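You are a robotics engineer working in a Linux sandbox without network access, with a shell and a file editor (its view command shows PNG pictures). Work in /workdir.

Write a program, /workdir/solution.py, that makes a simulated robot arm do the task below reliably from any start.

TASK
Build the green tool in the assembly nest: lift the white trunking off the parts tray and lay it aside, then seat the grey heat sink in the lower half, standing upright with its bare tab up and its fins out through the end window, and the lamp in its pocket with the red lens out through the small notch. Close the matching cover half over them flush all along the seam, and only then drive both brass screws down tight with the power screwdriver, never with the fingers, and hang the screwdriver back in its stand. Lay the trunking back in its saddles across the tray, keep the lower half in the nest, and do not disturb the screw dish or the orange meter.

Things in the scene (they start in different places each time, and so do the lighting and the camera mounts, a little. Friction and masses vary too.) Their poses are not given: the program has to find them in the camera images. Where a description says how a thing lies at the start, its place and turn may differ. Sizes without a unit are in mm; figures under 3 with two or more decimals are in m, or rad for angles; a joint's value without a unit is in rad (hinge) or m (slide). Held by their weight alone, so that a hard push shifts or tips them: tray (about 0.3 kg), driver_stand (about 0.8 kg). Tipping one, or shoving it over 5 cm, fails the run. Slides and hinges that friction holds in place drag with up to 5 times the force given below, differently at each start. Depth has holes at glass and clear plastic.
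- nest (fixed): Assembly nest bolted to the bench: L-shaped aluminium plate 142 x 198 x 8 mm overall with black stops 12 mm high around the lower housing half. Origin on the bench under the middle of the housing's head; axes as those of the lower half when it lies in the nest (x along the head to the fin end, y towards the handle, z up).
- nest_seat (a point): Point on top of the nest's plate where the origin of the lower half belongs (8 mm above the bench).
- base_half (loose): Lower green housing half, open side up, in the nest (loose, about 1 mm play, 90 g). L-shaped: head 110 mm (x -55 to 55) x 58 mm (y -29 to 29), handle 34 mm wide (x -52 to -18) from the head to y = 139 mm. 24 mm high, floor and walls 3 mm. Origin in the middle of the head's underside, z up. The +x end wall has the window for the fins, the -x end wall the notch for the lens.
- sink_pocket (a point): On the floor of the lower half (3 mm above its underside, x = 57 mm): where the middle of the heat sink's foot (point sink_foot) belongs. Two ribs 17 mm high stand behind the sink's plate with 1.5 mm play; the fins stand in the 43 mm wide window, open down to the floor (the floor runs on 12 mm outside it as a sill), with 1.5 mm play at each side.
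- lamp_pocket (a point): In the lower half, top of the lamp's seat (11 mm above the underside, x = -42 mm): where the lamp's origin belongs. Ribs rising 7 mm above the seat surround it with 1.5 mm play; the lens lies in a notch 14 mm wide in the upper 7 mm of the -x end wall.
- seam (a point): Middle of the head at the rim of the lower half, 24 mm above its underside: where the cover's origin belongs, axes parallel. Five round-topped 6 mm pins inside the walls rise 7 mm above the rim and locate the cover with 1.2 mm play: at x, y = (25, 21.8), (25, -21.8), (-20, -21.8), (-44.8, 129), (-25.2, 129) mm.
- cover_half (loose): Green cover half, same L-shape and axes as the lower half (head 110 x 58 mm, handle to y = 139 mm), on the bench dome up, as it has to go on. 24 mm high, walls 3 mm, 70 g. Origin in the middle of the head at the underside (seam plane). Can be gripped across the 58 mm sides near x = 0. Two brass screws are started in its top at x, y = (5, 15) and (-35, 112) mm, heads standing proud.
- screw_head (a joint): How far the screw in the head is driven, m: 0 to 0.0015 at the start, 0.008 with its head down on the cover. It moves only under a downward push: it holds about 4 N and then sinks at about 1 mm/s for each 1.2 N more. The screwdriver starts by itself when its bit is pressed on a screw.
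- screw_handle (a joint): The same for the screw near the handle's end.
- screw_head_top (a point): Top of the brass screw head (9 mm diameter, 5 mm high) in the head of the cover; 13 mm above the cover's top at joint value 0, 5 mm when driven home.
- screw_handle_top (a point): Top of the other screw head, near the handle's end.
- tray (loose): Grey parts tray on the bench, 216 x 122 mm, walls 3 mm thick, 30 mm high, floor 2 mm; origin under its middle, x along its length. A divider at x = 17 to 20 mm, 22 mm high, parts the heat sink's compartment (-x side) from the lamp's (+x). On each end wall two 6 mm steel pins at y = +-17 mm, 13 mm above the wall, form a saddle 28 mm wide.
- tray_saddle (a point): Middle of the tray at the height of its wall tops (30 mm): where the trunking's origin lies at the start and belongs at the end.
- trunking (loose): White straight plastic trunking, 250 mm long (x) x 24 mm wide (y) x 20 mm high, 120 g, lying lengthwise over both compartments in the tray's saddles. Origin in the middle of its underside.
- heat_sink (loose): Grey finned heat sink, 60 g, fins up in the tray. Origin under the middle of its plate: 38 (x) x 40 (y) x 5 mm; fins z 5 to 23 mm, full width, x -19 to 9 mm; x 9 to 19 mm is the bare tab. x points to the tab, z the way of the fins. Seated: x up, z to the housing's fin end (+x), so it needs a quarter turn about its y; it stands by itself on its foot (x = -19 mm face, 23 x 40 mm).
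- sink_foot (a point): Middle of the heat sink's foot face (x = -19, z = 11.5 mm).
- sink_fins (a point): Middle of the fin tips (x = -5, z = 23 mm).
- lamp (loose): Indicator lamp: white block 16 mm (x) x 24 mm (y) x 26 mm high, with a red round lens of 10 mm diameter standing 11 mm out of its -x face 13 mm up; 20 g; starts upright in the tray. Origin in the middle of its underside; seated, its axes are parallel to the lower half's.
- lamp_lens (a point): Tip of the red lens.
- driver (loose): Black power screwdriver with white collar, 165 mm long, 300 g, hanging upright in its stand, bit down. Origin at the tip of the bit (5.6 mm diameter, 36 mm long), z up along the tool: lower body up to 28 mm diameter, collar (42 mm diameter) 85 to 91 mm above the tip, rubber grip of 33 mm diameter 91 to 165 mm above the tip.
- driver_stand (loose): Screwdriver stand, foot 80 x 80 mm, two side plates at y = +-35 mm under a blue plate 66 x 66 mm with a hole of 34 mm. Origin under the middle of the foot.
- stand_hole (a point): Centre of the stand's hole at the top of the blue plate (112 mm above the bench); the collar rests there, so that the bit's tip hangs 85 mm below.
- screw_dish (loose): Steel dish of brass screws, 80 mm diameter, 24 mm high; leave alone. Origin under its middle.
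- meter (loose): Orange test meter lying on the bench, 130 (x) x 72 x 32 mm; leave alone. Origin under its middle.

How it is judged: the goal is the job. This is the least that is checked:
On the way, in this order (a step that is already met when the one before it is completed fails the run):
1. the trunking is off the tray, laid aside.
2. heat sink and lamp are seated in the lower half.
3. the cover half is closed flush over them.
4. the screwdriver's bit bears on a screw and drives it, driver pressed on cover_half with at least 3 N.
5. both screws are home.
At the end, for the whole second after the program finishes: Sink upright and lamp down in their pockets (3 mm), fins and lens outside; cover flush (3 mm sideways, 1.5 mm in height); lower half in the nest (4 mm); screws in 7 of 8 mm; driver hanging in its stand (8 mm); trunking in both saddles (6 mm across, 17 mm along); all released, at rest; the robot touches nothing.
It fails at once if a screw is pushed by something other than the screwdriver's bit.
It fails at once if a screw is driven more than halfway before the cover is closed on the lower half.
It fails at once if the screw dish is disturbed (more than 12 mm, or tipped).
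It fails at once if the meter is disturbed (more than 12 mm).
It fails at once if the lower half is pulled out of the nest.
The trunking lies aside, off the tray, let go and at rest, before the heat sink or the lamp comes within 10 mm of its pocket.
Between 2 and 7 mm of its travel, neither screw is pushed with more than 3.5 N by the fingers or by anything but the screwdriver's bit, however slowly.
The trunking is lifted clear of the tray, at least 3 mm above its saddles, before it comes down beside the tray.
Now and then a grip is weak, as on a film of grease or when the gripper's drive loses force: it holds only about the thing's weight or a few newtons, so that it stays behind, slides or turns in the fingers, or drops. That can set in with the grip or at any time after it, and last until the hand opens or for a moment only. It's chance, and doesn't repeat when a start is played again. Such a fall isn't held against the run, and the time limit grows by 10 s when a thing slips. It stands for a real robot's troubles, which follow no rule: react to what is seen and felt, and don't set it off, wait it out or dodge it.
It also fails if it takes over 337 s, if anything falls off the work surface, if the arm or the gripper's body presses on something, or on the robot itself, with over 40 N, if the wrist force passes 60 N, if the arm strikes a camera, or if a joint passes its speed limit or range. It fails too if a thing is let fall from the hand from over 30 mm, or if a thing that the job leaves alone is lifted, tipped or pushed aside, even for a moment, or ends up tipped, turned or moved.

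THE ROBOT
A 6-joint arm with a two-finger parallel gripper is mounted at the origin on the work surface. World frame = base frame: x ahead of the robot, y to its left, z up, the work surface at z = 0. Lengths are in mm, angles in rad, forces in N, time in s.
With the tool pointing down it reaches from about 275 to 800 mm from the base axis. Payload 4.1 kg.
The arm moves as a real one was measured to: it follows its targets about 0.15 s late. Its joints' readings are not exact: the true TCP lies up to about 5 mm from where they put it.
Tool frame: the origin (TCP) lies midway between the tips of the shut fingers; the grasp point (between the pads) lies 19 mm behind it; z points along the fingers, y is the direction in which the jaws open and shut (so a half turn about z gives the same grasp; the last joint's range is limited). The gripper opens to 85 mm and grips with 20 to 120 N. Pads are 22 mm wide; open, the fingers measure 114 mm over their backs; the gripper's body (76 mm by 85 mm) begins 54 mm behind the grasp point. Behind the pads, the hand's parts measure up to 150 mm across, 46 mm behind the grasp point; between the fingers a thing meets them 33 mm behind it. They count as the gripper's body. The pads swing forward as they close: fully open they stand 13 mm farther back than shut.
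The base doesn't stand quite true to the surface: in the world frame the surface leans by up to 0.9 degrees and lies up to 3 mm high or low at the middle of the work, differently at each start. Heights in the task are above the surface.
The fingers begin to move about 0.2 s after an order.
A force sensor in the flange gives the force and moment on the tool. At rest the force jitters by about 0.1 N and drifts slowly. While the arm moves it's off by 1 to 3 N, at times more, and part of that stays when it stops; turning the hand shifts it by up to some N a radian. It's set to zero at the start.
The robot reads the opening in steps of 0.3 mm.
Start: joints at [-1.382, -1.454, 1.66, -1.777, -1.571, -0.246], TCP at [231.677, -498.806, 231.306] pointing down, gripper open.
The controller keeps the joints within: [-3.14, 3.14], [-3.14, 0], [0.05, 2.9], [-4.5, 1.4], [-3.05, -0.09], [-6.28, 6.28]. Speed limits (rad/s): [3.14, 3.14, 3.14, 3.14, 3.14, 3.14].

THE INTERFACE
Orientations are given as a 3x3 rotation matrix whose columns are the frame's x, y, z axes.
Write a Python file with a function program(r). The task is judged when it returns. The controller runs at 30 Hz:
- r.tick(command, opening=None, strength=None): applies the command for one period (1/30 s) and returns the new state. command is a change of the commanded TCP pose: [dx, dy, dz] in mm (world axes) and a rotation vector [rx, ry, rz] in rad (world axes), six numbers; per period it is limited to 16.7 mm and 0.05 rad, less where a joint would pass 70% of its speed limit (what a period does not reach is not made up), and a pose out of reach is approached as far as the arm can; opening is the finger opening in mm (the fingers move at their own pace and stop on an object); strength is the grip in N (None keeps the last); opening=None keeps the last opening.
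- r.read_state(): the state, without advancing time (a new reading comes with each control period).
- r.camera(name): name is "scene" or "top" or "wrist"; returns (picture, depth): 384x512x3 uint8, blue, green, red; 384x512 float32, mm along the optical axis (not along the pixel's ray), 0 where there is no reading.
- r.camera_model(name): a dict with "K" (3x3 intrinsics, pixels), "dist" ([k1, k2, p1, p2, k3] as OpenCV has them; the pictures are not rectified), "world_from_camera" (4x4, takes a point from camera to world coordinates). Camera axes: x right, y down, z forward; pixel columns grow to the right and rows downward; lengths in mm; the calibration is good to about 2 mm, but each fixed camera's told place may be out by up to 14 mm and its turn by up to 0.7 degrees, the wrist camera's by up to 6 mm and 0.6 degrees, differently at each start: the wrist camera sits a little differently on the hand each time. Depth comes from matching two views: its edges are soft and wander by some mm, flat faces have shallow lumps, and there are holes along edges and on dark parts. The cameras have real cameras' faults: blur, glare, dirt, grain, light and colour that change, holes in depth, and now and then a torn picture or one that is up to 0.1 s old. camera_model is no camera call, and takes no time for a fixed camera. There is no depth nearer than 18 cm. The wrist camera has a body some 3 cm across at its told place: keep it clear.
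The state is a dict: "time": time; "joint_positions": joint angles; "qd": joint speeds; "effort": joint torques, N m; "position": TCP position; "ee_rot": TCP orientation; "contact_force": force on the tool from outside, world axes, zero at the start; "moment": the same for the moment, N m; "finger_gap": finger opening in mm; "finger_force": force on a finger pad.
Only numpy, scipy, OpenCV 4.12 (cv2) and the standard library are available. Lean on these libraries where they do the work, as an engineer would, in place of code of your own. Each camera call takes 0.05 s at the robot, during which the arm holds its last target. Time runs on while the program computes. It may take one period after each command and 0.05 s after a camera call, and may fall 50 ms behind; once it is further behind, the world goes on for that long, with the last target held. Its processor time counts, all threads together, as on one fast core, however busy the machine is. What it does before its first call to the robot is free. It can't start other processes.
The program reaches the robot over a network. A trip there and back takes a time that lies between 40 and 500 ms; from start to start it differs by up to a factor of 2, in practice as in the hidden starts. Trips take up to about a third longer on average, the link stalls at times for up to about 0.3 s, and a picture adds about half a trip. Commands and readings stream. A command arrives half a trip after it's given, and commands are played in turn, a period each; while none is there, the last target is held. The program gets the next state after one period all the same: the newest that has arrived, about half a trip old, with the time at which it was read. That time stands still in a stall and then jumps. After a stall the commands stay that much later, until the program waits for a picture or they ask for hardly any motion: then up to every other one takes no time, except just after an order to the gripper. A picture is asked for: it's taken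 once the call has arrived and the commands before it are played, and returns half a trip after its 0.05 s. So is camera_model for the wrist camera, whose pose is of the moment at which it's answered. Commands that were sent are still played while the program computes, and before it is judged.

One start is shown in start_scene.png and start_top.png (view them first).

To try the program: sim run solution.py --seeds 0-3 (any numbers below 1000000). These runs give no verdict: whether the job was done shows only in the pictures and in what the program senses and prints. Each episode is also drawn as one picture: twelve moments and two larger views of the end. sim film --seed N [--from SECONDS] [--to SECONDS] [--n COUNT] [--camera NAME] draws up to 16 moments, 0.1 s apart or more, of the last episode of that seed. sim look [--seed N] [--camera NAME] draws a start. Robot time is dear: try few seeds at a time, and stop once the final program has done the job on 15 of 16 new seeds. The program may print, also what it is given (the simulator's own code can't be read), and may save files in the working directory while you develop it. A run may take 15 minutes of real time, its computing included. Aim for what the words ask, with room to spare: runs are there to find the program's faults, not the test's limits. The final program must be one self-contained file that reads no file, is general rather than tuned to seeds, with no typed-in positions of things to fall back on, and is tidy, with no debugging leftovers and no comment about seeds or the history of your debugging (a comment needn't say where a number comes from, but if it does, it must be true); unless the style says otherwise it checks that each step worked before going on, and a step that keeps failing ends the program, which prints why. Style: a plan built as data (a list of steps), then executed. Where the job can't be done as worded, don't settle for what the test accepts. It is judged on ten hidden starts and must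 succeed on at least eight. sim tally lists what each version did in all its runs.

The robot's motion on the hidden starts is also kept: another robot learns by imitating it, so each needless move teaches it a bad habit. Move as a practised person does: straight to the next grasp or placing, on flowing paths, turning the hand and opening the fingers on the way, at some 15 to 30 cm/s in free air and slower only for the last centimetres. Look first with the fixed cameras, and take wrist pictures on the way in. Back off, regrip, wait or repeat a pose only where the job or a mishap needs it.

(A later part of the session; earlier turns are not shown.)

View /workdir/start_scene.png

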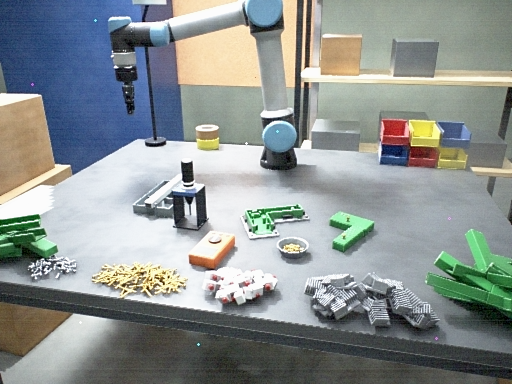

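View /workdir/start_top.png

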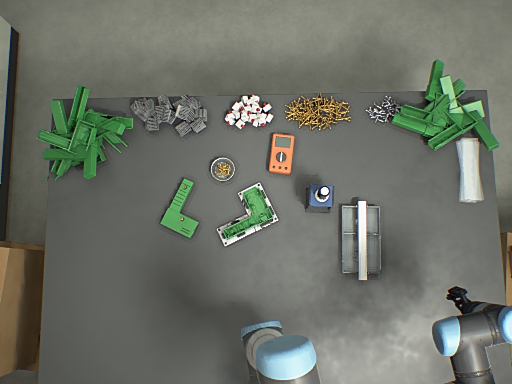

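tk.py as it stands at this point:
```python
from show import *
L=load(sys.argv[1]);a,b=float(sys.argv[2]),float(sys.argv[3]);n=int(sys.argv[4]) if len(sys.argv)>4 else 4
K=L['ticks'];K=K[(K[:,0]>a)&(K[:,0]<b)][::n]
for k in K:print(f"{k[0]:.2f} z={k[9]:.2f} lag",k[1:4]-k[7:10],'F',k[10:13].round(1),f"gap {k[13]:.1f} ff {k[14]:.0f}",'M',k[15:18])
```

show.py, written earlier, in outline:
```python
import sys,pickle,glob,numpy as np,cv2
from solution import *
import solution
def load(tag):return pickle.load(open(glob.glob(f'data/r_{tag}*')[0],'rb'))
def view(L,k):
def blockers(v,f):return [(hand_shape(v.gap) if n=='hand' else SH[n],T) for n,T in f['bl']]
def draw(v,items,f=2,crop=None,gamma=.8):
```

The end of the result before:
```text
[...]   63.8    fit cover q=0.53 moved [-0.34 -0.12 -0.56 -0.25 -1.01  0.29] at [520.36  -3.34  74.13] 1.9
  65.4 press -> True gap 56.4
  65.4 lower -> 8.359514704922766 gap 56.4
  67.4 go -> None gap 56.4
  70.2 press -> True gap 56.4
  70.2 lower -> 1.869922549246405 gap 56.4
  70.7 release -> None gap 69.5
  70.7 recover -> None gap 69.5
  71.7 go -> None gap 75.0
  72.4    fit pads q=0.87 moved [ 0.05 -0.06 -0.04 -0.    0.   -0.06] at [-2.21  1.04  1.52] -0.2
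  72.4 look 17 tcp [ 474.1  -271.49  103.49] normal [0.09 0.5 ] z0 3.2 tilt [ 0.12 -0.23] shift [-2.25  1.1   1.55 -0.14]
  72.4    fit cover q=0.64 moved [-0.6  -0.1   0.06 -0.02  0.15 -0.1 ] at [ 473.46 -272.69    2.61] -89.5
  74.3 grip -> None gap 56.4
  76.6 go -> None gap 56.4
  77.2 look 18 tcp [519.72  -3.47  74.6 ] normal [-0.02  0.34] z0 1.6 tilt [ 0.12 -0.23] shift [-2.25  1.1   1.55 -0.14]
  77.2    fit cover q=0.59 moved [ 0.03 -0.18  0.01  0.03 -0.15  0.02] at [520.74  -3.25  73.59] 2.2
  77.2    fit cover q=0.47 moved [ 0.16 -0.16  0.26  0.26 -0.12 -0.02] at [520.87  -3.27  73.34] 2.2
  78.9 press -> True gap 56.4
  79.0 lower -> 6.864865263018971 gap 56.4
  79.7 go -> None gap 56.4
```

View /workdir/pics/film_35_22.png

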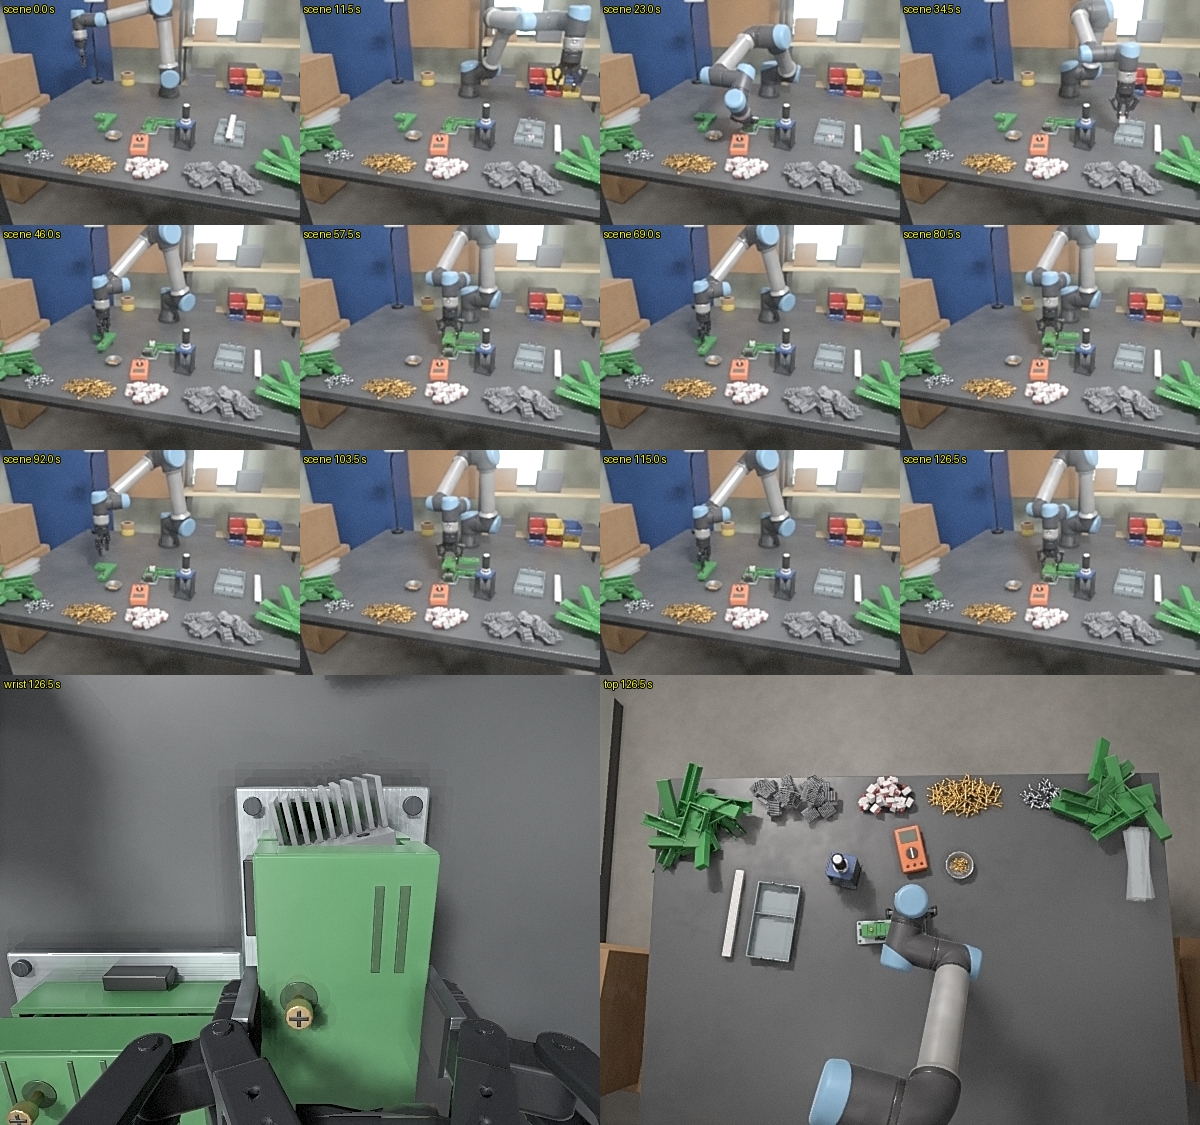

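```bash
cd /workdir && python3 show.py 21253 m 7 10 12 14 15 18; python3 tk.py 21253 46.2 48.2 2
```

```text
46.23 z=66.25 lag [ 8.16 48.63  8.46] F [0.5 0.2 0.4] gap 56.4 ff 77 M [-0.13  0.03 -0.01]
46.29 z=70.48 lag [ 9.12 54.07  4.23] F [-0.7 -0.3 -0.4] gap 56.4 ff 77 M [-0.1   0.05 -0.03]
46.36 z=72.85 lag [ 9.57 57.09  1.85] F [ 0.4  0.7 -0.6] gap 56.4 ff 77 M [-0.08  0.03 -0.04]
46.42 z=73.93 lag [ 9.77 58.46  0.77] F [-0.4 -0.8  0.4] gap 56.4 ff 77 M [-0.06  0.02 -0.02]
46.49 z=74.36 lag [ 9.88 59.01  0.34] F [-0.7  0.3 -0.3] gap 56.4 ff 77 M [-0.04  0.02 -0.02]
46.56 z=74.54 lag [ 9.91 59.23  0.16] F [ 0.2 -0.1  0.1] gap 56.4 ff 77 M [-0.03  0.01 -0.03]
46.62 z=74.60 lag [10.24 61.13  0.09] F [ 0.2 -0.5 -0.9] gap 56.4 ff 77 M [-0.02  0.01 -0.01]
46.69 z=74.63 lag [ 9.92 59.36  0.06] F [ 0.8 -0.4 -1.2] gap 56.4 ff 77 M [-0.03 -0.01 -0.03]
46.76 z=74.67 lag [ 9.89 59.4   0.01] F [-0.1  0.1  2.4] gap 63.7 ff 0 M [-0.01 -0.04 -0.03]
46.83 z=74.70 lag [ 9.87 59.43 -0.02] F [ 0.2 -0.8  0.6] gap 64.4 ff 0 M [-0.01 -0.03 -0.04]
46.89 z=74.76 lag [ 9.82 59.46 -0.08] F [ 1.1 -1.8 -0.9] gap 64.4 ff 0 M [-0.   -0.03 -0.03]
46.96 z=74.70 lag [ 9.87 59.44 -0.02] F [0.4 0.4 0.5] gap 64.4 ff 0 M [-0.01 -0.03 -0.04]
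47.02 z=74.69 lag [ 9.83 59.14 -0.02] F [1.1 1.7 1.3] gap 56.1 ff 0 M [ 0.   -0.05 -0.04]
47.09 z=74.70 lag [ 9.54 57.52 -0.03] F [ 0.3 -0.5  1.5] gap 46.4 ff 0 M [-0.   -0.04 -0.04]
47.16 z=74.69 lag [ 7.05 43.01 -0.02] F [ 0.9 -1.8  0.5] gap 36.3 ff 0 M [-0.01 -0.02 -0.05]
47.23 z=74.69 lag [ 4.59 28.61 -0.01] F [ 0.8 -2.4  1. ] gap 26.2 ff 0 M [ 0.02 -0.05 -0.06]
47.29 z=74.69 lag [ 2.33 15.23 -0.02] F [ 2.8  0.3 -0.3] gap 16.2 ff 0 M [ 0.21 -0.1  -0.06]
47.35 z=74.71 lag [ 1.1   7.46 -0.03] F [2.3 0.7 0.4] gap 7.3 ff 0 M [ 0.18 -0.08 -0.07]
47.42 z=74.69 lag [ 0.42  2.74 -0.01] F [0.7 0.2 0.8] gap 0.0 ff 0 M [ 0.09 -0.06 -0.05]
47.49 z=74.67 lag [ 0.18  1.09 -0.  ] F [ 1.5 -1.1 -0. ] gap 8.5 ff 0 M [ 0.03 -0.06 -0.08]
47.56 z=74.67 lag [0.08 0.43 0.  ] F [ 1.3 -1.7  0.6] gap 18.3 ff 0 M [-0.   -0.05 -0.07]
47.62 z=74.67 lag [0.04 0.17 0.  ] F [ 1.6 -1.6  0.4] gap 28.4 ff 0 M [-0.   -0.05 -0.08]
47.69 z=74.67 lag [0.02 0.07 0.  ] F [ 1.4 -1.5  0.4] gap 38.4 ff 0 M [-0.01 -0.05 -0.07]
47.76 z=74.67 lag [0.01 0.02 0.  ] F [ 1.4 -1.7  0.1] gap 48.2 ff 0 M [-0.01 -0.04 -0.08]
47.82 z=74.67 lag [0.01 0.01 0.  ] F [ 1.2 -1.5  0.3] gap 57.0 ff 0 M [-0.01 -0.04 -0.07]
47.89 z=74.67 lag [ 0.01 -0.    0.  ] F [ 1.5 -1.6  0. ] gap 67.7 ff 0 M [-0.02 -0.04 -0.08]
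47.96 z=74.67 lag [ 0.01 -0.    0.  ] F [ 1.4 -1.4 -0.1] gap 76.9 ff 0 M [-0.02 -0.04 -0.07]
48.02 z=74.67 lag [ 0.   -0.01  0.12] F [ 1.6 -1.5  0.1] gap 81.7 ff 0 M [-0.02 -0.05 -0.07]
48.09 z=74.67 lag [0.01 0.   0.92] F [ 1.5 -1.9 -0.2] gap 82.0 ff 0 M [-0.01 -0.05 -0.08]
48.16 z=74.67 lag [ 0.01 -0.01  3.22] F [ 1.3 -1.6 -0. ] gap 82.0 ff 0 M [-0.01 -0.05 -0.07]
```

View /workdir/m.png

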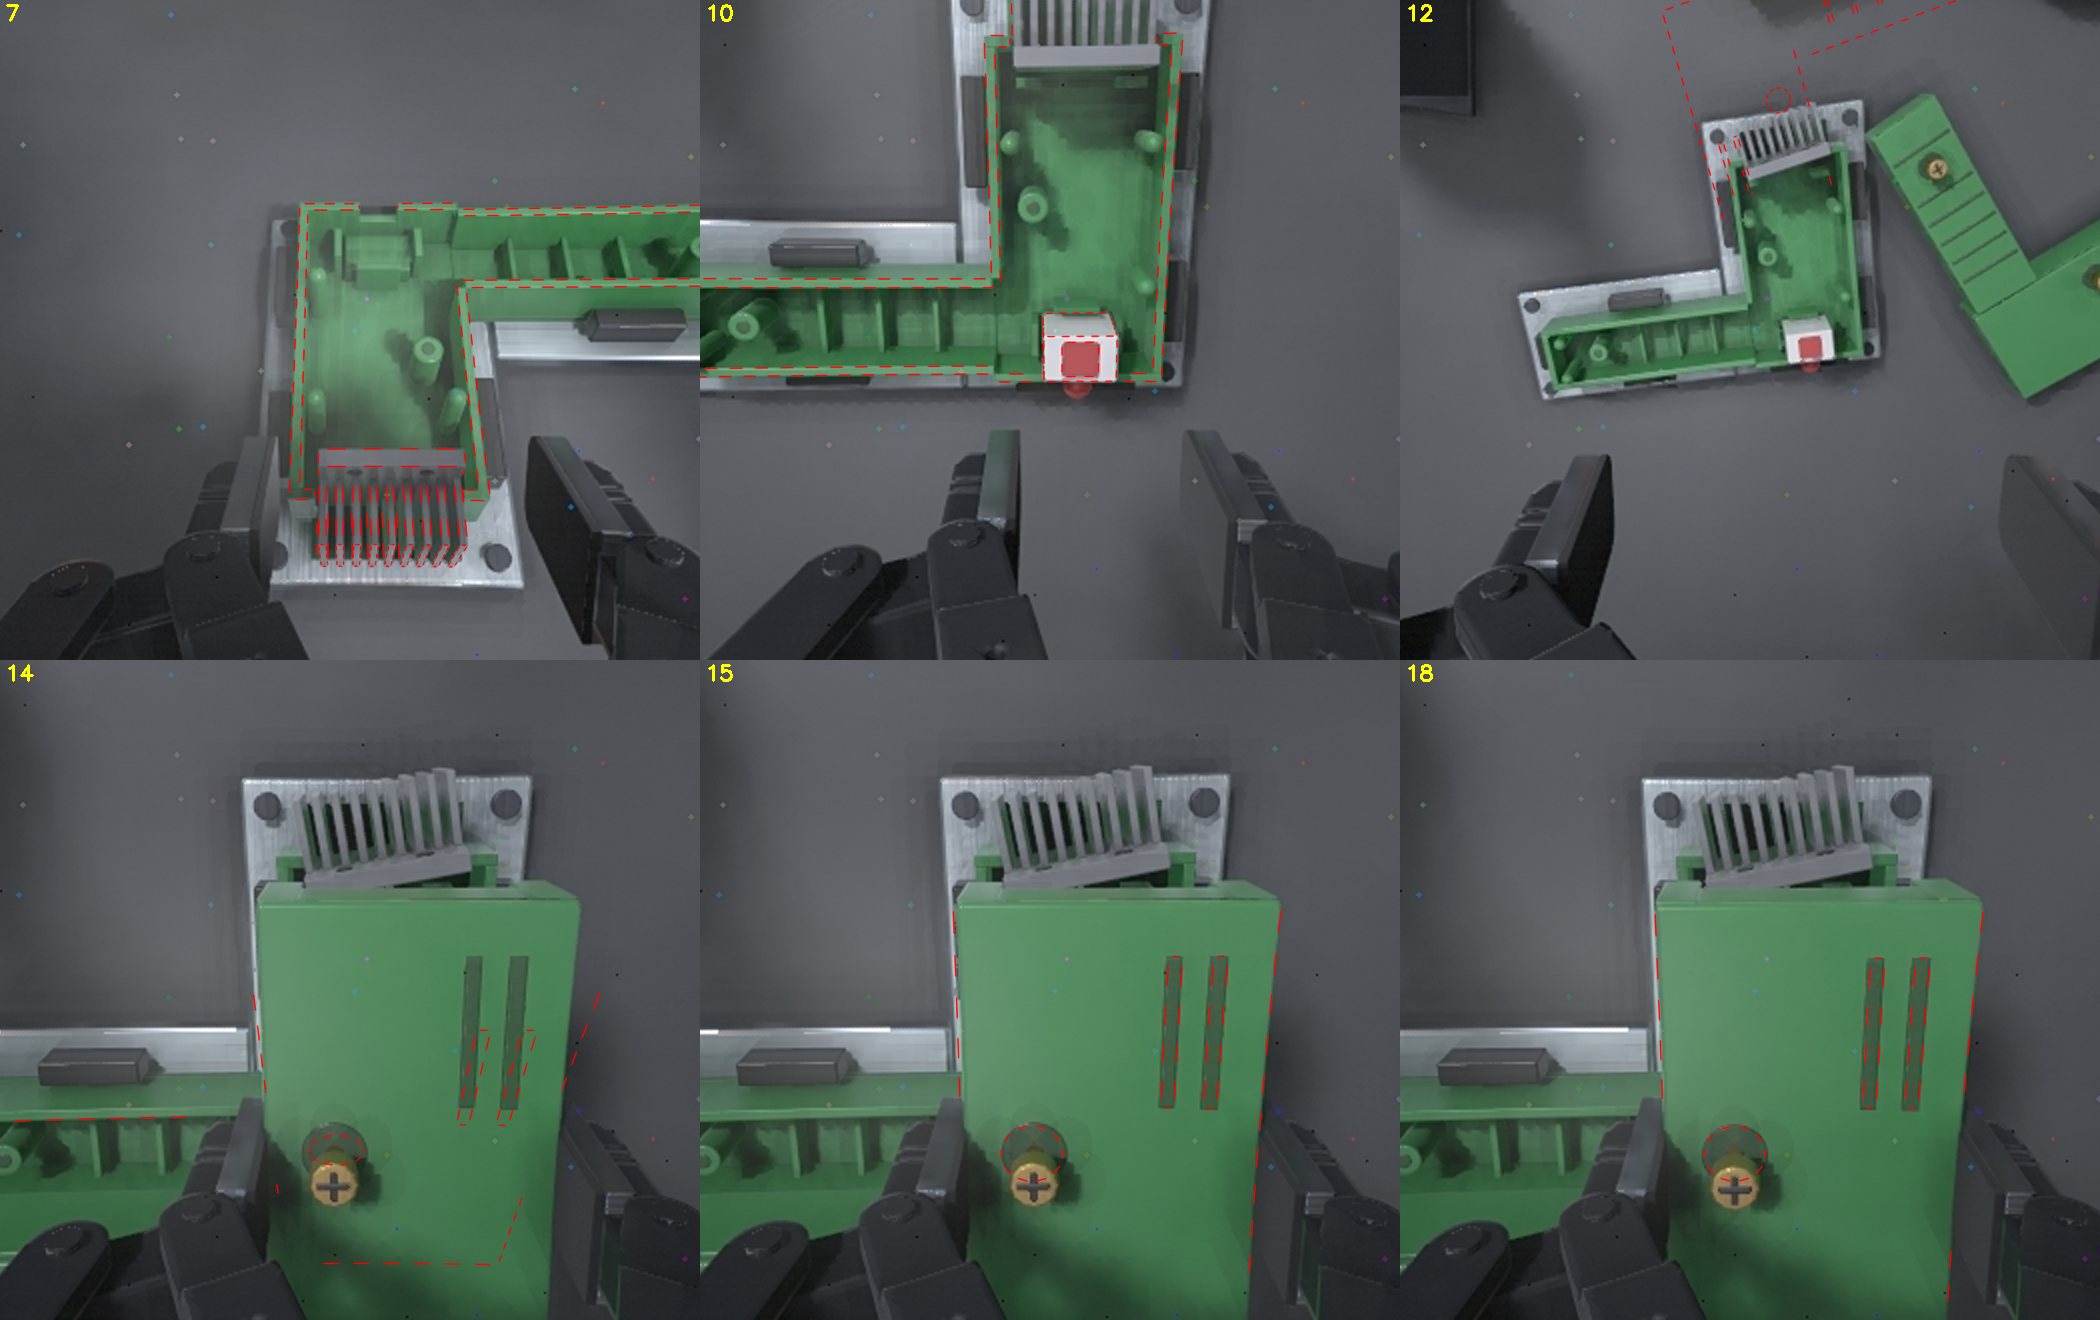

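```bash
cd /workdir && python3 show.py 21143 | cut -c1-150 | awk '$1>29 && $1<76' | grep -v "depth\|q=0.[0-3]"; echo; python3 show.py 21157 | cut -c1-150 | awk '$1>31 && $1<100' | grep -v "depth\|q=0.[0-4]"
```

```text
  30.3 XX DROP lamp [ 458.57 -152.56   84.88]
  30.6 go -> None gap 22.6
  31.2 look 8 tcp [435.   -79.4   81.88] normal [-0.83  0.7 ] z0 2.9 tilt [-0.14  0.36] shift [ 0.4   0.53 -2.75 -0.11]
  31.2    fit lamp q=0.49 moved [-1.94  0.07 -9.15 -0.06 -1.03  0.12] at [432.88 -79.2   75.5 ] -10.4
  31.2    fit lamp q=0.50 moved [-4.74 -0.03  1.17  0.01 -3.69  0.09] at [435.44 -79.52  77.82] -10.1
  31.2    fit lamp q=0.49 moved [-1.99  0.04 -9.13 -0.19  8.82  0.2 ] at [432.79 -79.19  75.48] -10.5
  31.2    fit lamp q=0.43 moved [-8.48  0.01  5.89 -0.1  -5.28  0.29] at [425.52 -78.03  60.4 ] -10.6
  31.2    fit lamp q=0.50 moved [-6.75 -0.04  4.27 -0.24 -6.    0.4 ] at [420.83 -77.31  51.51] -11.1
  31.2    fit lamp q=0.74 moved [-2.6  -0.65  0.67  0.48  3.67 -0.45] at [439.84 -79.73  55.1 ] -9.6
  31.2    fit lamp q=0.87 moved [-3.35 -0.71  2.06  0.53  1.72 -0.37] at [440.61 -79.8   54.71] -9.7
  31.9 release -> None gap 35.7
  31.9 recover -> None gap 35.7
  32.7 go -> None gap 38.1
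  33.2 look 9 tcp [423.39 -76.69 142.71] normal [-0.82  0.68] z0 2.9 tilt [-0.14  0.37] shift [ 0.4   0.53 -2.75 -0.11]
  33.2    fit lamp q=0.41 moved [ 4.31  0.25 -0.    0.    0.   -2.44] at [429.67 -74.05  10.93] -39.7
  33.2    fit lamp q=0.46 moved [ -2.34   4.8   -0.    -0.     0.   -10.42] at [427.47 -40.29  10.5 ] -39.8
  33.2    fit lamp q=0.51 moved [ 3.25 -1.93 -0.    0.    0.   -3.02] at [ 422.79 -111.8    21.28] 140.2
  33.2    fit lamp q=0.47 moved [-3.98 -0.04  0.   -0.   -0.    2.  ] at [ 441.14 -107.88   21.5 ] 140.3
  33.2    fit lamp q=0.57 moved [-0.43  1.25 -0.    0.    0.   -2.4 ] at [427.58 -90.6   21.1 ] 140.3
  33.2    fit lamp q=0.40 moved [ 0.65 -1.01  0.    0.    0.   -5.11] at [480.95   7.38  28.7 ] 84.9
  33.2    fit lamp q=0.47 moved [-2.45  3.24  0.    0.    0.   -0.59] at [439.99  -5.05  14.26] 169.4
  33.2    fit lamp q=0.43 moved [-0.5  -4.29  0.02 -0.16 -0.09  5.5 ] at [488.21 -85.23  -3.05] -53.2
  33.2    fit lamp q=0.49 moved [ 0.82 -1.05 -0.   -0.55  1.23  3.62] at [466.24  37.63  -5.77] 176.8
  33.2    fit lamp q=0.70 moved [-4.14 -1.55  0.02 -2.24 -4.03  4.4 ] at [469.03  21.    -5.73] 175.3
  33.2    fit lamp q=0.43 moved [-4.55 -1.65  0.04 -0.11 -0.58  3.3 ] at [461.41  41.17  -5.46] -171.0
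  33.2    fit lamp q=0.52 moved [-4.24  5.51  0.07 -0.04 -0.15  0.14] at [450.72   9.52   5.62] 11.0
  33.2    fit lamp q=0.43 moved [-3.93  4.63  0.03 -0.16  0.09 -0.47] at [439.18  12.71   6.28] 12.8
  33.2    fit lamp q=0.54 moved [-5.72  0.72  0.01 -0.81  0.25  0.08] at [448.12  -5.46   5.9 ] 22.0
  33.2    fit lamp q=0.60 moved [ 2.59  5.57 -0.08 -1.71  0.45 -0.64] at [467.4   -3.21   4.57] 32.8
  33.2    fit lamp q=0.49 moved [ 1.98  3.1  -0.03  0.07 -0.84  5.51] at [484.78  20.31  -0.76] 170.5
  33.2    fit lamp q=0.96 moved [-1.2  -1.92  0.08 -0.17 -1.81 -1.2 ] at [435.19 -80.09  22.38] -11.2
  33.2    fit lamp q=0.41 moved [ 4.94  0.1  -0.08  0.26  0.67 -4.46] at [436.63 -86.62  30.29] -142.4
  33.2    fit lamp q=0.44 moved [ 3.23  1.13 -0.06  0.76  0.18 -4.4 ] at [438.62 -60.76  29.78] -132.5
  33.2    fit lamp q=0.73 moved [  2.4   -4.19   0.23  -1.54  -0.01 -10.48] at [441.37 -68.72  40.12] 60.4
  33.2    fit lamp q=0.44 moved [-2.14 -1.66  0.05  0.46 -0.96 -0.24] at [424.18 -84.55  40.82] 7.2
  33.2    fit lamp q=0.75 moved [ -1.76  -1.46   0.13  -0.71  -0.11 -10.75] at [436.43 -94.19  40.65] 45.4
  33.2    fit lamp q=0.41 moved [-3.97 -1.8  -0.07  0.36  1.27 -3.49] at [446.61 -79.51  39.84] 20.6
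  33.2    fit lamp q=0.94 moved [-2.04 -1.86  0.06 -0.12 -1.85 -1.22] at [435.27 -79.43  48.36] -11.2
  33.2    fit lamp q=0.45 moved [-3.02  2.05  0.02 -0.65  0.1  -1.81] at [435.01 -79.56  48.33] 113.2
  33.2    fit lamp q=0.91 moved [-2.77 -2.53  0.16  0.52 -2.81  3.69] at [437.79 -67.92  36.17] -11.3
  33.2    fit lamp q=0.95 moved [-1.81 -3.85  0.14 -0.38 -2.85 -1.28] at [432.66 -93.68  36.77] -11.2
  33.2    fit lamp q=0.43 moved [-0.24  1.11 -0.04 -0.47 -0.45  0.52] at [446.2  -70.89  35.73] 115.5
  33.2    fit lamp q=0.43 moved [ 0.73 -3.91  0.11 -0.77  0.14  2.32] at [440.24 -31.11   2.77] 167.2
  33.2    fit lamp q=0.43 moved [ 4.05 -2.59  0.08 -0.05 -1.42 -2.54] at [ 533.77 -131.68  -12.38] 112.5
  33.2    fit lamp q=0.40 moved [ 3.57 -2.38  0.07 -0.06 -1.99 -4.22] at [ 533.07 -132.43   13.59] 110.8
  33.2    fit lamp q=0.56 moved [  3.98  -5.52   0.06  -0.38  -1.6  -16.33] at [ 545.1  -135.41   13.89] 48.7
  33.2    fit lamp q=0.61 moved [ 5.47  3.13 -0.03 -0.1  -0.03  0.23] at [ 516.   -136.48    0.98] 110.2
  33.2    fit lamp q=0.41 moved [ 3.87 -1.29  0.03 -0.1   0.03 -8.31] at [ 544.34 -126.5     1.91] 106.7
  33.2    fit lamp q=0.57 moved [  3.08   1.86   0.02  -0.43  -2.51 -10.01] at [ 548.73 -138.95    1.91] 50.0
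  35.7 go -> None gap 40.0
  36.2 look 10 tcp [434.39 -78.92  96.35] normal [-0.85  0.71] z0 2.9 tilt [-0.15  0.37] shift [ 0.4   0.53 -2.75 -0.11]
  36.2    fit lamp q=0.76 moved [ 0.41  0.27 -0.    0.   -0.    1.23] at [433.1  -93.48  36.59] -10.0
  37.9 grip -> None gap 22.9
  39.8 go -> None gap 22.9
  41.7 press -> True gap 22.9
  41.8 lower -> 3.416603943215715 gap 22.9
  42.1 release -> None gap 32.3
  42.1 turn_over -> None gap 32.3
  43.0 go -> None gap 40.0
  43.5 look 11 tcp [432.76 186.21  71.55] normal [-0.87  0.48] z0 0.5 tilt [-0.15  0.36] shift [ 0.4   0.53 -2.75 -0.11]
  43.5    fit lamp q=0.70 moved [-0.02 -0.83  0.   -0.   -0.    1.4 ] at [433.63 171.59  12.67] 1.4
  45.2 grip -> None gap 22.9
  46.5 release -> None gap 34.5
  46.5 recover -> None gap 34.5
  47.2 go -> None gap 40.0
  47.7 look 12 tcp [432.38 185.1   72.56] normal [-0.87  0.48] z0 0.4 tilt [-0.15  0.36] shift [ 0.4   0.53 -2.75 -0.11]
  47.7    fit lamp q=0.76 moved [ 0.95 -1.28  0.   -0.   -0.    1.74] at [434.61 170.33  12.6 ] 3.1
  49.4 grip -> None gap 22.9
  50.5 go -> None gap 22.9
  53.0 press -> True gap 22.9
  53.0 lower -> 0.18359307939098204 gap 22.9
  53.4 release -> None gap 33.5
  53.4 turn_over -> None gap 33.5
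  54.3 go -> None gap 37.5
  54.8 look 13 tcp [432.74 185.93  72.43] normal [-0.85  0.49] z0 0.5 tilt [-0.15  0.36] shift [ 0.4   0.53 -2.75 -0.11]
  54.8    fit lamp q=0.73 moved [ 1.06 -1.23  0.    0.   -0.    2.3 ] at [434.71 171.18  12.68] 2.3
  56.5 grip -> None gap 22.9
  57.5 go -> None gap 22.9
  60.1 press -> True gap 22.9
  60.1 lower -> 0.15059595273476772 gap 22.9
  60.5 release -> None gap 32.3
  60.5 turn_over -> None gap 32.3
  61.4 go -> None gap 37.5
  61.9 look 14 tcp [432.76 185.93  72.52] normal [-0.85  0.48] z0 0.5 tilt [-0.15  0.36] shift [ 0.4   0.53 -2.75 -0.11]
  61.9    fit lamp q=0.73 moved [ 1.18 -1.21  0.    0.   -0.    2.21] at [434.84 171.2   12.7 ] 2.2
  63.6 grip -> None gap 22.9
  64.7 go -> None gap 22.9
  67.3 press -> True gap 22.9
  67.3 lower -> 0.151223712683452 gap 22.9
  67.7 release -> None gap 33.5
  67.7 turn_over -> None gap 33.5
  68.6 go -> None gap 38.1
  69.1 look 15 tcp [432.77 185.93  72.53] normal [-0.86  0.49] z0 0.5 tilt [-0.15  0.36] shift [ 0.4   0.53 -2.75 -0.11]
  69.1    fit lamp q=0.73 moved [ 0.92 -1.2   0.   -0.   -0.    1.98] at [434.57 171.21  12.7 ] 2.0
  70.8 grip -> None gap 22.9
  71.8 go -> None gap 22.9
  74.4 press -> True gap 22.9
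  74.4 lower -> 0.1750873952268585 gap 22.9
  74.8 release -> None gap 32.3
  74.8 turn_over -> None gap 32.3
  74.8 recover -> None gap 32.3
  75.7 go -> None gap 38.1

  31.7 XX DROP lamp [ 550.45 -203.81   88.47]
  32.0 go -> None gap 22.6
  32.7 look 8 tcp [ 500.17 -124.19   85.14] normal [0.43 0.59] z0 6.0 tilt [ 0.38 -0.07] shift [ 1.94  0.5  -1.93  0.21]
  32.7    fit lamp q=0.67 moved [-1.74  0.4   3.83  0.02  2.01  0.24] at [ 503.24 -126.18   78.93] -24.9
  32.7    fit lamp q=0.68 moved [-2.75  0.41  4.21 -0.01  1.02  0.21] at [ 504.49 -126.77   79.63] -24.7
  32.7    fit lamp q=0.51 moved [ 0.13  0.49 -0.87 -0.06  3.54 -0.02] at [ 498.35 -124.13   70.63] -25.0
  32.7    fit lamp q=0.50 moved [-2.42  0.51  2.05 -0.13 -2.07  0.05] at [ 497.07 -123.63   67.63] -25.0
  32.7    fit lamp q=0.63 moved [-1.33  0.51 -5.48 -0.27 -3.5   0.1 ] at [ 500.22 -125.01   75.23] -24.9
  32.7    fit lamp q=0.67 moved [ 9.8  -0.44  5.18  0.16  1.1  -0.17] at [ 514.15 -130.44   65.44] -24.5
  32.7    fit lamp q=0.68 moved [ 8.32 -0.44  6.9   0.12 -0.02 -0.19] at [ 514.75 -130.74   64.75] -24.3
  32.7    fit lamp q=0.55 moved [-0.62 -0.15 -0.81  0.19 -1.13 -0.12] at [ 491.99 -120.52   60.72] -25.2
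  32.7    fit lamp q=0.69 moved [-2.07  0.43 -3.49 -0.21  2.81 -0.07] at [ 494.23 -122.38   61.87] -25.2
  32.7    fit lamp q=0.63 moved [ 5.17 -0.36  8.88  0.14 12.3  -0.19] at [ 507.58 -127.72   49.02] -24.7
  32.7    fit lamp q=0.60 moved [ 7.17 -0.41 -5.2   0.22  7.05 -0.15] at [ 514.42 -130.55   64.57] -24.5
  32.7    fit lamp q=0.59 moved [ 7.22 -0.37 -4.23  0.28  2.87 -0.16] at [ 514.92 -130.79   64.31] -24.4
  33.4 release -> None gap 35.7
  33.4 recover -> None gap 35.7
  34.2 go -> None gap 38.1
  34.8 look 9 tcp [ 487.65 -119.05  146.04] normal [0.45 0.57] z0 6.2 tilt [ 0.38 -0.06] shift [ 1.94  0.5  -1.93  0.21]
  34.8    fit lamp q=0.53 moved [-2.13  1.06  0.    0.    0.   -2.09] at [ 496.18 -150.01   24.46] 51.9
  34.8    fit lamp q=0.51 moved [ 0.42  1.8  -0.    0.   -0.   -6.83] at [564.84 -49.9   30.92] 63.2
  34.8    fit lamp q=0.59 moved [ 1.43  1.63  0.   -0.    0.    1.48] at [572.33 -44.35  16.81] -28.5
  34.8    fit lamp q=0.51 moved [-1.69  3.16  0.   -0.    0.   -4.92] at [532.79 -28.59  16.96] 155.1
  34.8    fit lamp q=0.68 moved [ 1.73  0.79  0.   -0.    0.    3.35] at [560.18 -67.23  17.13] -26.6
  34.8    fit lamp q=0.52 moved [ -0.35   2.95  -0.     0.    -0.   -11.07] at [575.34 -54.62  16.89] 63.9
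  34.8    fit lamp q=0.70 moved [-3.82 -0.93  0.11 -1.73  0.19  1.48] at [553.87 -58.51  -0.65] -66.4
  34.8    fit lamp q=0.53 moved [ 3.58 -0.2  -0.1   2.88 -0.31 -1.  ] at [541.75 -39.07  -2.53] -11.5
  34.8    fit lamp q=0.51 moved [ 3.58 -0.36  0.11 -1.72 -1.56  0.38] at [523.63 -45.18  -2.99] -59.8
  34.8    fit lamp q=0.54 moved [-1.71 -0.86 -0.09  1.1   0.25  1.29] at [537.46 -65.91  -1.37] -28.2
  34.8    fit lamp q=0.88 moved [-3.53 -5.29 -0.08 -4.93 -1.53 -6.11] at [536.94 -62.54   8.47] -164.5
  34.8    fit lamp q=0.71 moved [-4.    3.43 -0.1  -3.32 -1.79 -1.02] at [537.28 -61.19   8.4 ] -170.6
  34.8    fit lamp q=0.76 moved [-4.1   3.59  0.04 -3.11 -2.18 -1.47] at [553.24 -55.37   9.11] -167.8
  34.8    fit lamp q=0.62 moved [ 6.02 -3.69 -0.03 -2.17 -1.28  4.16] at [546.15 -85.95  -4.45] 125.5
  34.8    fit lamp q=0.53 moved [-1.2  -3.38  0.09  2.43 -0.9   0.5 ] at [557.06 -88.14   5.42] -96.4
  34.8    fit lamp q=0.55 moved [ 0.39 -3.52 -0.19  2.76  1.37 -0.91] at [542.55 -96.71   5.41] -62.1
  34.8    fit lamp q=0.51 moved [ 2.6   5.46  0.01  4.04 -0.82 -0.09] at [571.14 -98.67   4.97] -99.2
  34.8    fit lamp q=0.64 moved [ 0.69 -2.9   0.03  0.93  0.6   8.99] at [546.11 -98.4    1.53] 154.0
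  34.8    fit lamp q=0.52 moved [ 1.51  3.25 -0.08 -2.66  0.21 -2.56] at [552.48 -85.71   1.37] 157.4
  34.8    fit lamp q=0.83 moved [ 1.96 -0.75  0.    0.08  0.06  5.01] at [ 594.67 -187.42   -3.63] -26.4
  34.8    fit lamp q=0.53 moved [-2.07 -3.4   0.   -0.08  0.06  4.81] at [ 570.02 -198.13   -3.67] -71.3
  34.8    fit lamp q=0.52 moved [ 0.72  2.12  0.08 -0.72 -0.06  0.16] at [ 504.15 -125.04   48.85] 152.2
  34.8    fit lamp q=0.51 moved [-1.67 -3.1   0.12  1.61  2.44  7.13] at [ 504.27 -129.59   45.53] -117.1
  37.5 go -> None gap 38.1
  38.1 look 10 tcp [ 474.8  -110.37   96.07] normal [0.41 0.54] z0 6.3 tilt [ 0.37 -0.06] shift [ 1.94  0.5  -1.93  0.21]
  38.1    fit lamp q=0.59 moved [-2.65 -0.53  0.    0.    0.    1.1 ] at [ 506.71 -125.82   48.94] 153.4
  39.9 grip -> None gap 22.9
  41.2 go -> None gap 22.9
  44.0 press -> True gap 22.9
  44.0 lower -> 0.249827623445653 gap 22.9
  44.4 release -> None gap 33.5
  44.4 turn_over -> None gap 33.5
  45.3 go -> None gap 36.9
  45.9 look 11 tcp [ 359.46 -119.09   81.23] normal [0.5  0.62] z0 7.4 tilt [ 0.38 -0.06] shift [ 1.94  0.5  -1.93  0.21]
  45.9    fit lamp q=0.54 moved [ 0.07  2.94  0.   -0.   -0.    0.76] at [ 368.1  -124.2    25.35] 51.2
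  47.6 grip -> None gap 22.6
  48.6 go -> None gap 22.6
  51.4 press -> True gap 22.6
  51.4 lower -> 0.14418679736420942 gap 22.9
  51.9 release -> None gap 32.3
  51.9 turn_over -> None gap 32.3
  52.7 go -> None gap 36.9
  53.4 look 12 tcp [ 359.57 -118.99   81.36] normal [0.5  0.62] z0 7.4 tilt [ 0.38 -0.05] shift [ 1.94  0.5  -1.93  0.21]
  53.4    fit lamp q=0.55 moved [ 0.58  0.05  0.   -0.   -0.    0.74] at [ 370.67 -125.62   25.33] 51.2
  55.1 grip -> None gap 22.6
  56.5 release -> None gap 34.5
  56.5 recover -> None gap 34.5
  57.2 go -> None gap 38.1
  57.8 look 13 tcp [ 359.8  -118.65   81.36] normal [0.49 0.63] z0 7.3 tilt [ 0.38 -0.05] shift [ 1.94  0.5  -1.93  0.21]
  57.8    fit lamp q=0.54 moved [ 0.53  0.31  0.    0.   -0.    0.95] at [ 370.75 -125.01   25.26] 52.2
  59.6 grip -> None gap 22.9
  60.6 go -> None gap 22.6
  63.3 press -> True gap 22.9
  63.4 lower -> 0.168385960374822 gap 22.9
  63.8 release -> None gap 32.3
  63.8 turn_over -> None gap 32.3
  64.7 go -> None gap 36.9
  65.3 look 14 tcp [ 359.55 -118.97   81.28] normal [0.5  0.62] z0 7.3 tilt [ 0.38 -0.05] shift [ 1.94  0.5  -1.93  0.21]
  65.3    fit lamp q=0.53 moved [ 0.55  0.09  0.    0.   -0.    0.55] at [ 370.62 -125.62   25.32] 50.9
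  67.0 grip -> None gap 22.6
  68.0 go -> None gap 22.6
  70.8 press -> True gap 22.6
  70.8 lower -> 0.15659027325178737 gap 22.6
  71.3 release -> None gap 32.3
  71.3 turn_over -> None gap 32.3
  72.1 go -> None gap 36.6
  72.8 look 15 tcp [ 359.57 -118.99   81.34] normal [0.49 0.63] z0 7.4 tilt [ 0.38 -0.05] shift [ 1.94  0.5  -1.93  0.21]
  72.8    fit lamp q=0.53 moved [ 0.59  0.03  0.    0.   -0.    0.76] at [ 370.68 -125.61   25.33] 51.9
  74.5 grip -> None gap 22.6
  75.5 go -> None gap 22.6
  78.2 press -> True gap 22.6
  78.3 lower -> 0.17487192939589932 gap 22.6
  78.7 release -> None gap 32.3
  78.7 turn_over -> None gap 32.3
  79.6 go -> None gap 36.6
  80.2 look 16 tcp [ 359.56 -118.98   81.36] normal [0.48 0.61] z0 7.3 tilt [ 0.39 -0.05] shift [ 1.94  0.5  -1.93  0.21]
  80.2    fit lamp q=0.54 moved [ 0.59  0.07  0.   -0.   -0.    0.69] at [ 370.65 -125.6    25.32] 51.7
  81.9 grip -> None gap 22.6
  82.9 go -> None gap 22.6
  85.7 press -> True gap 22.6
  85.7 lower -> 0.16839473179690817 gap 22.9
  86.1 release -> None gap 33.5
  86.1 turn_over -> None gap 33.5
  86.1 recover -> None gap 33.5
  87.0 go -> None gap 36.9
  87.6 look 17 tcp [ 359.54 -118.99   81.34] normal [0.49 0.61] z0 7.4 tilt [ 0.39 -0.05] shift [ 1.94  0.5  -1.93  0.21]
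  87.6    fit lamp q=0.56 moved [ 0.59  0.09  0.   -0.   -0.    0.74] at [ 370.64 -125.58   25.33] 51.0
  89.4 grip -> None gap 22.6
  90.4 go -> None gap 22.6
  93.1 press -> True gap 22.6
  93.2 lower -> 0.15484460134332384 gap 22.9
  93.6 release -> None gap 33.5
  93.6 turn_over -> None gap 33.5
  94.5 go -> None gap 36.9
  95.1 look 18 tcp [ 359.56 -119.     81.36] normal [0.49 0.62] z0 7.4 tilt [ 0.39 -0.05] shift [ 1.94  0.5  -1.93  0.21]
  95.1    fit lamp q=0.55 moved [ 0.58  0.06  0.   -0.   -0.    0.72] at [ 370.65 -125.6    25.34] 51.9
  96.8 grip -> None gap 22.6
```

```bash
cd /workdir && cat > t3.py <<'E'
from show import *
ims=[]
for tag,ks in (('21143',(9,10,11)),('21157',(9,10,12))):
    L=load(tag)
    for k in ks:
        v=view(L,k);fs=[f for f in L['fits'] if f['k']==k and f['name']=='lamp']
        it=[(LAMP_SHAPE,fs[-1]['T'],blockers(v,fs[-1]))] if k!=9 else []
        ims.append(draw(v,it,3,(170,120,400,330)))
cv2.imwrite('m.png',tile(ims,3))
E
python3 t3.py
```

View /workdir/m.png

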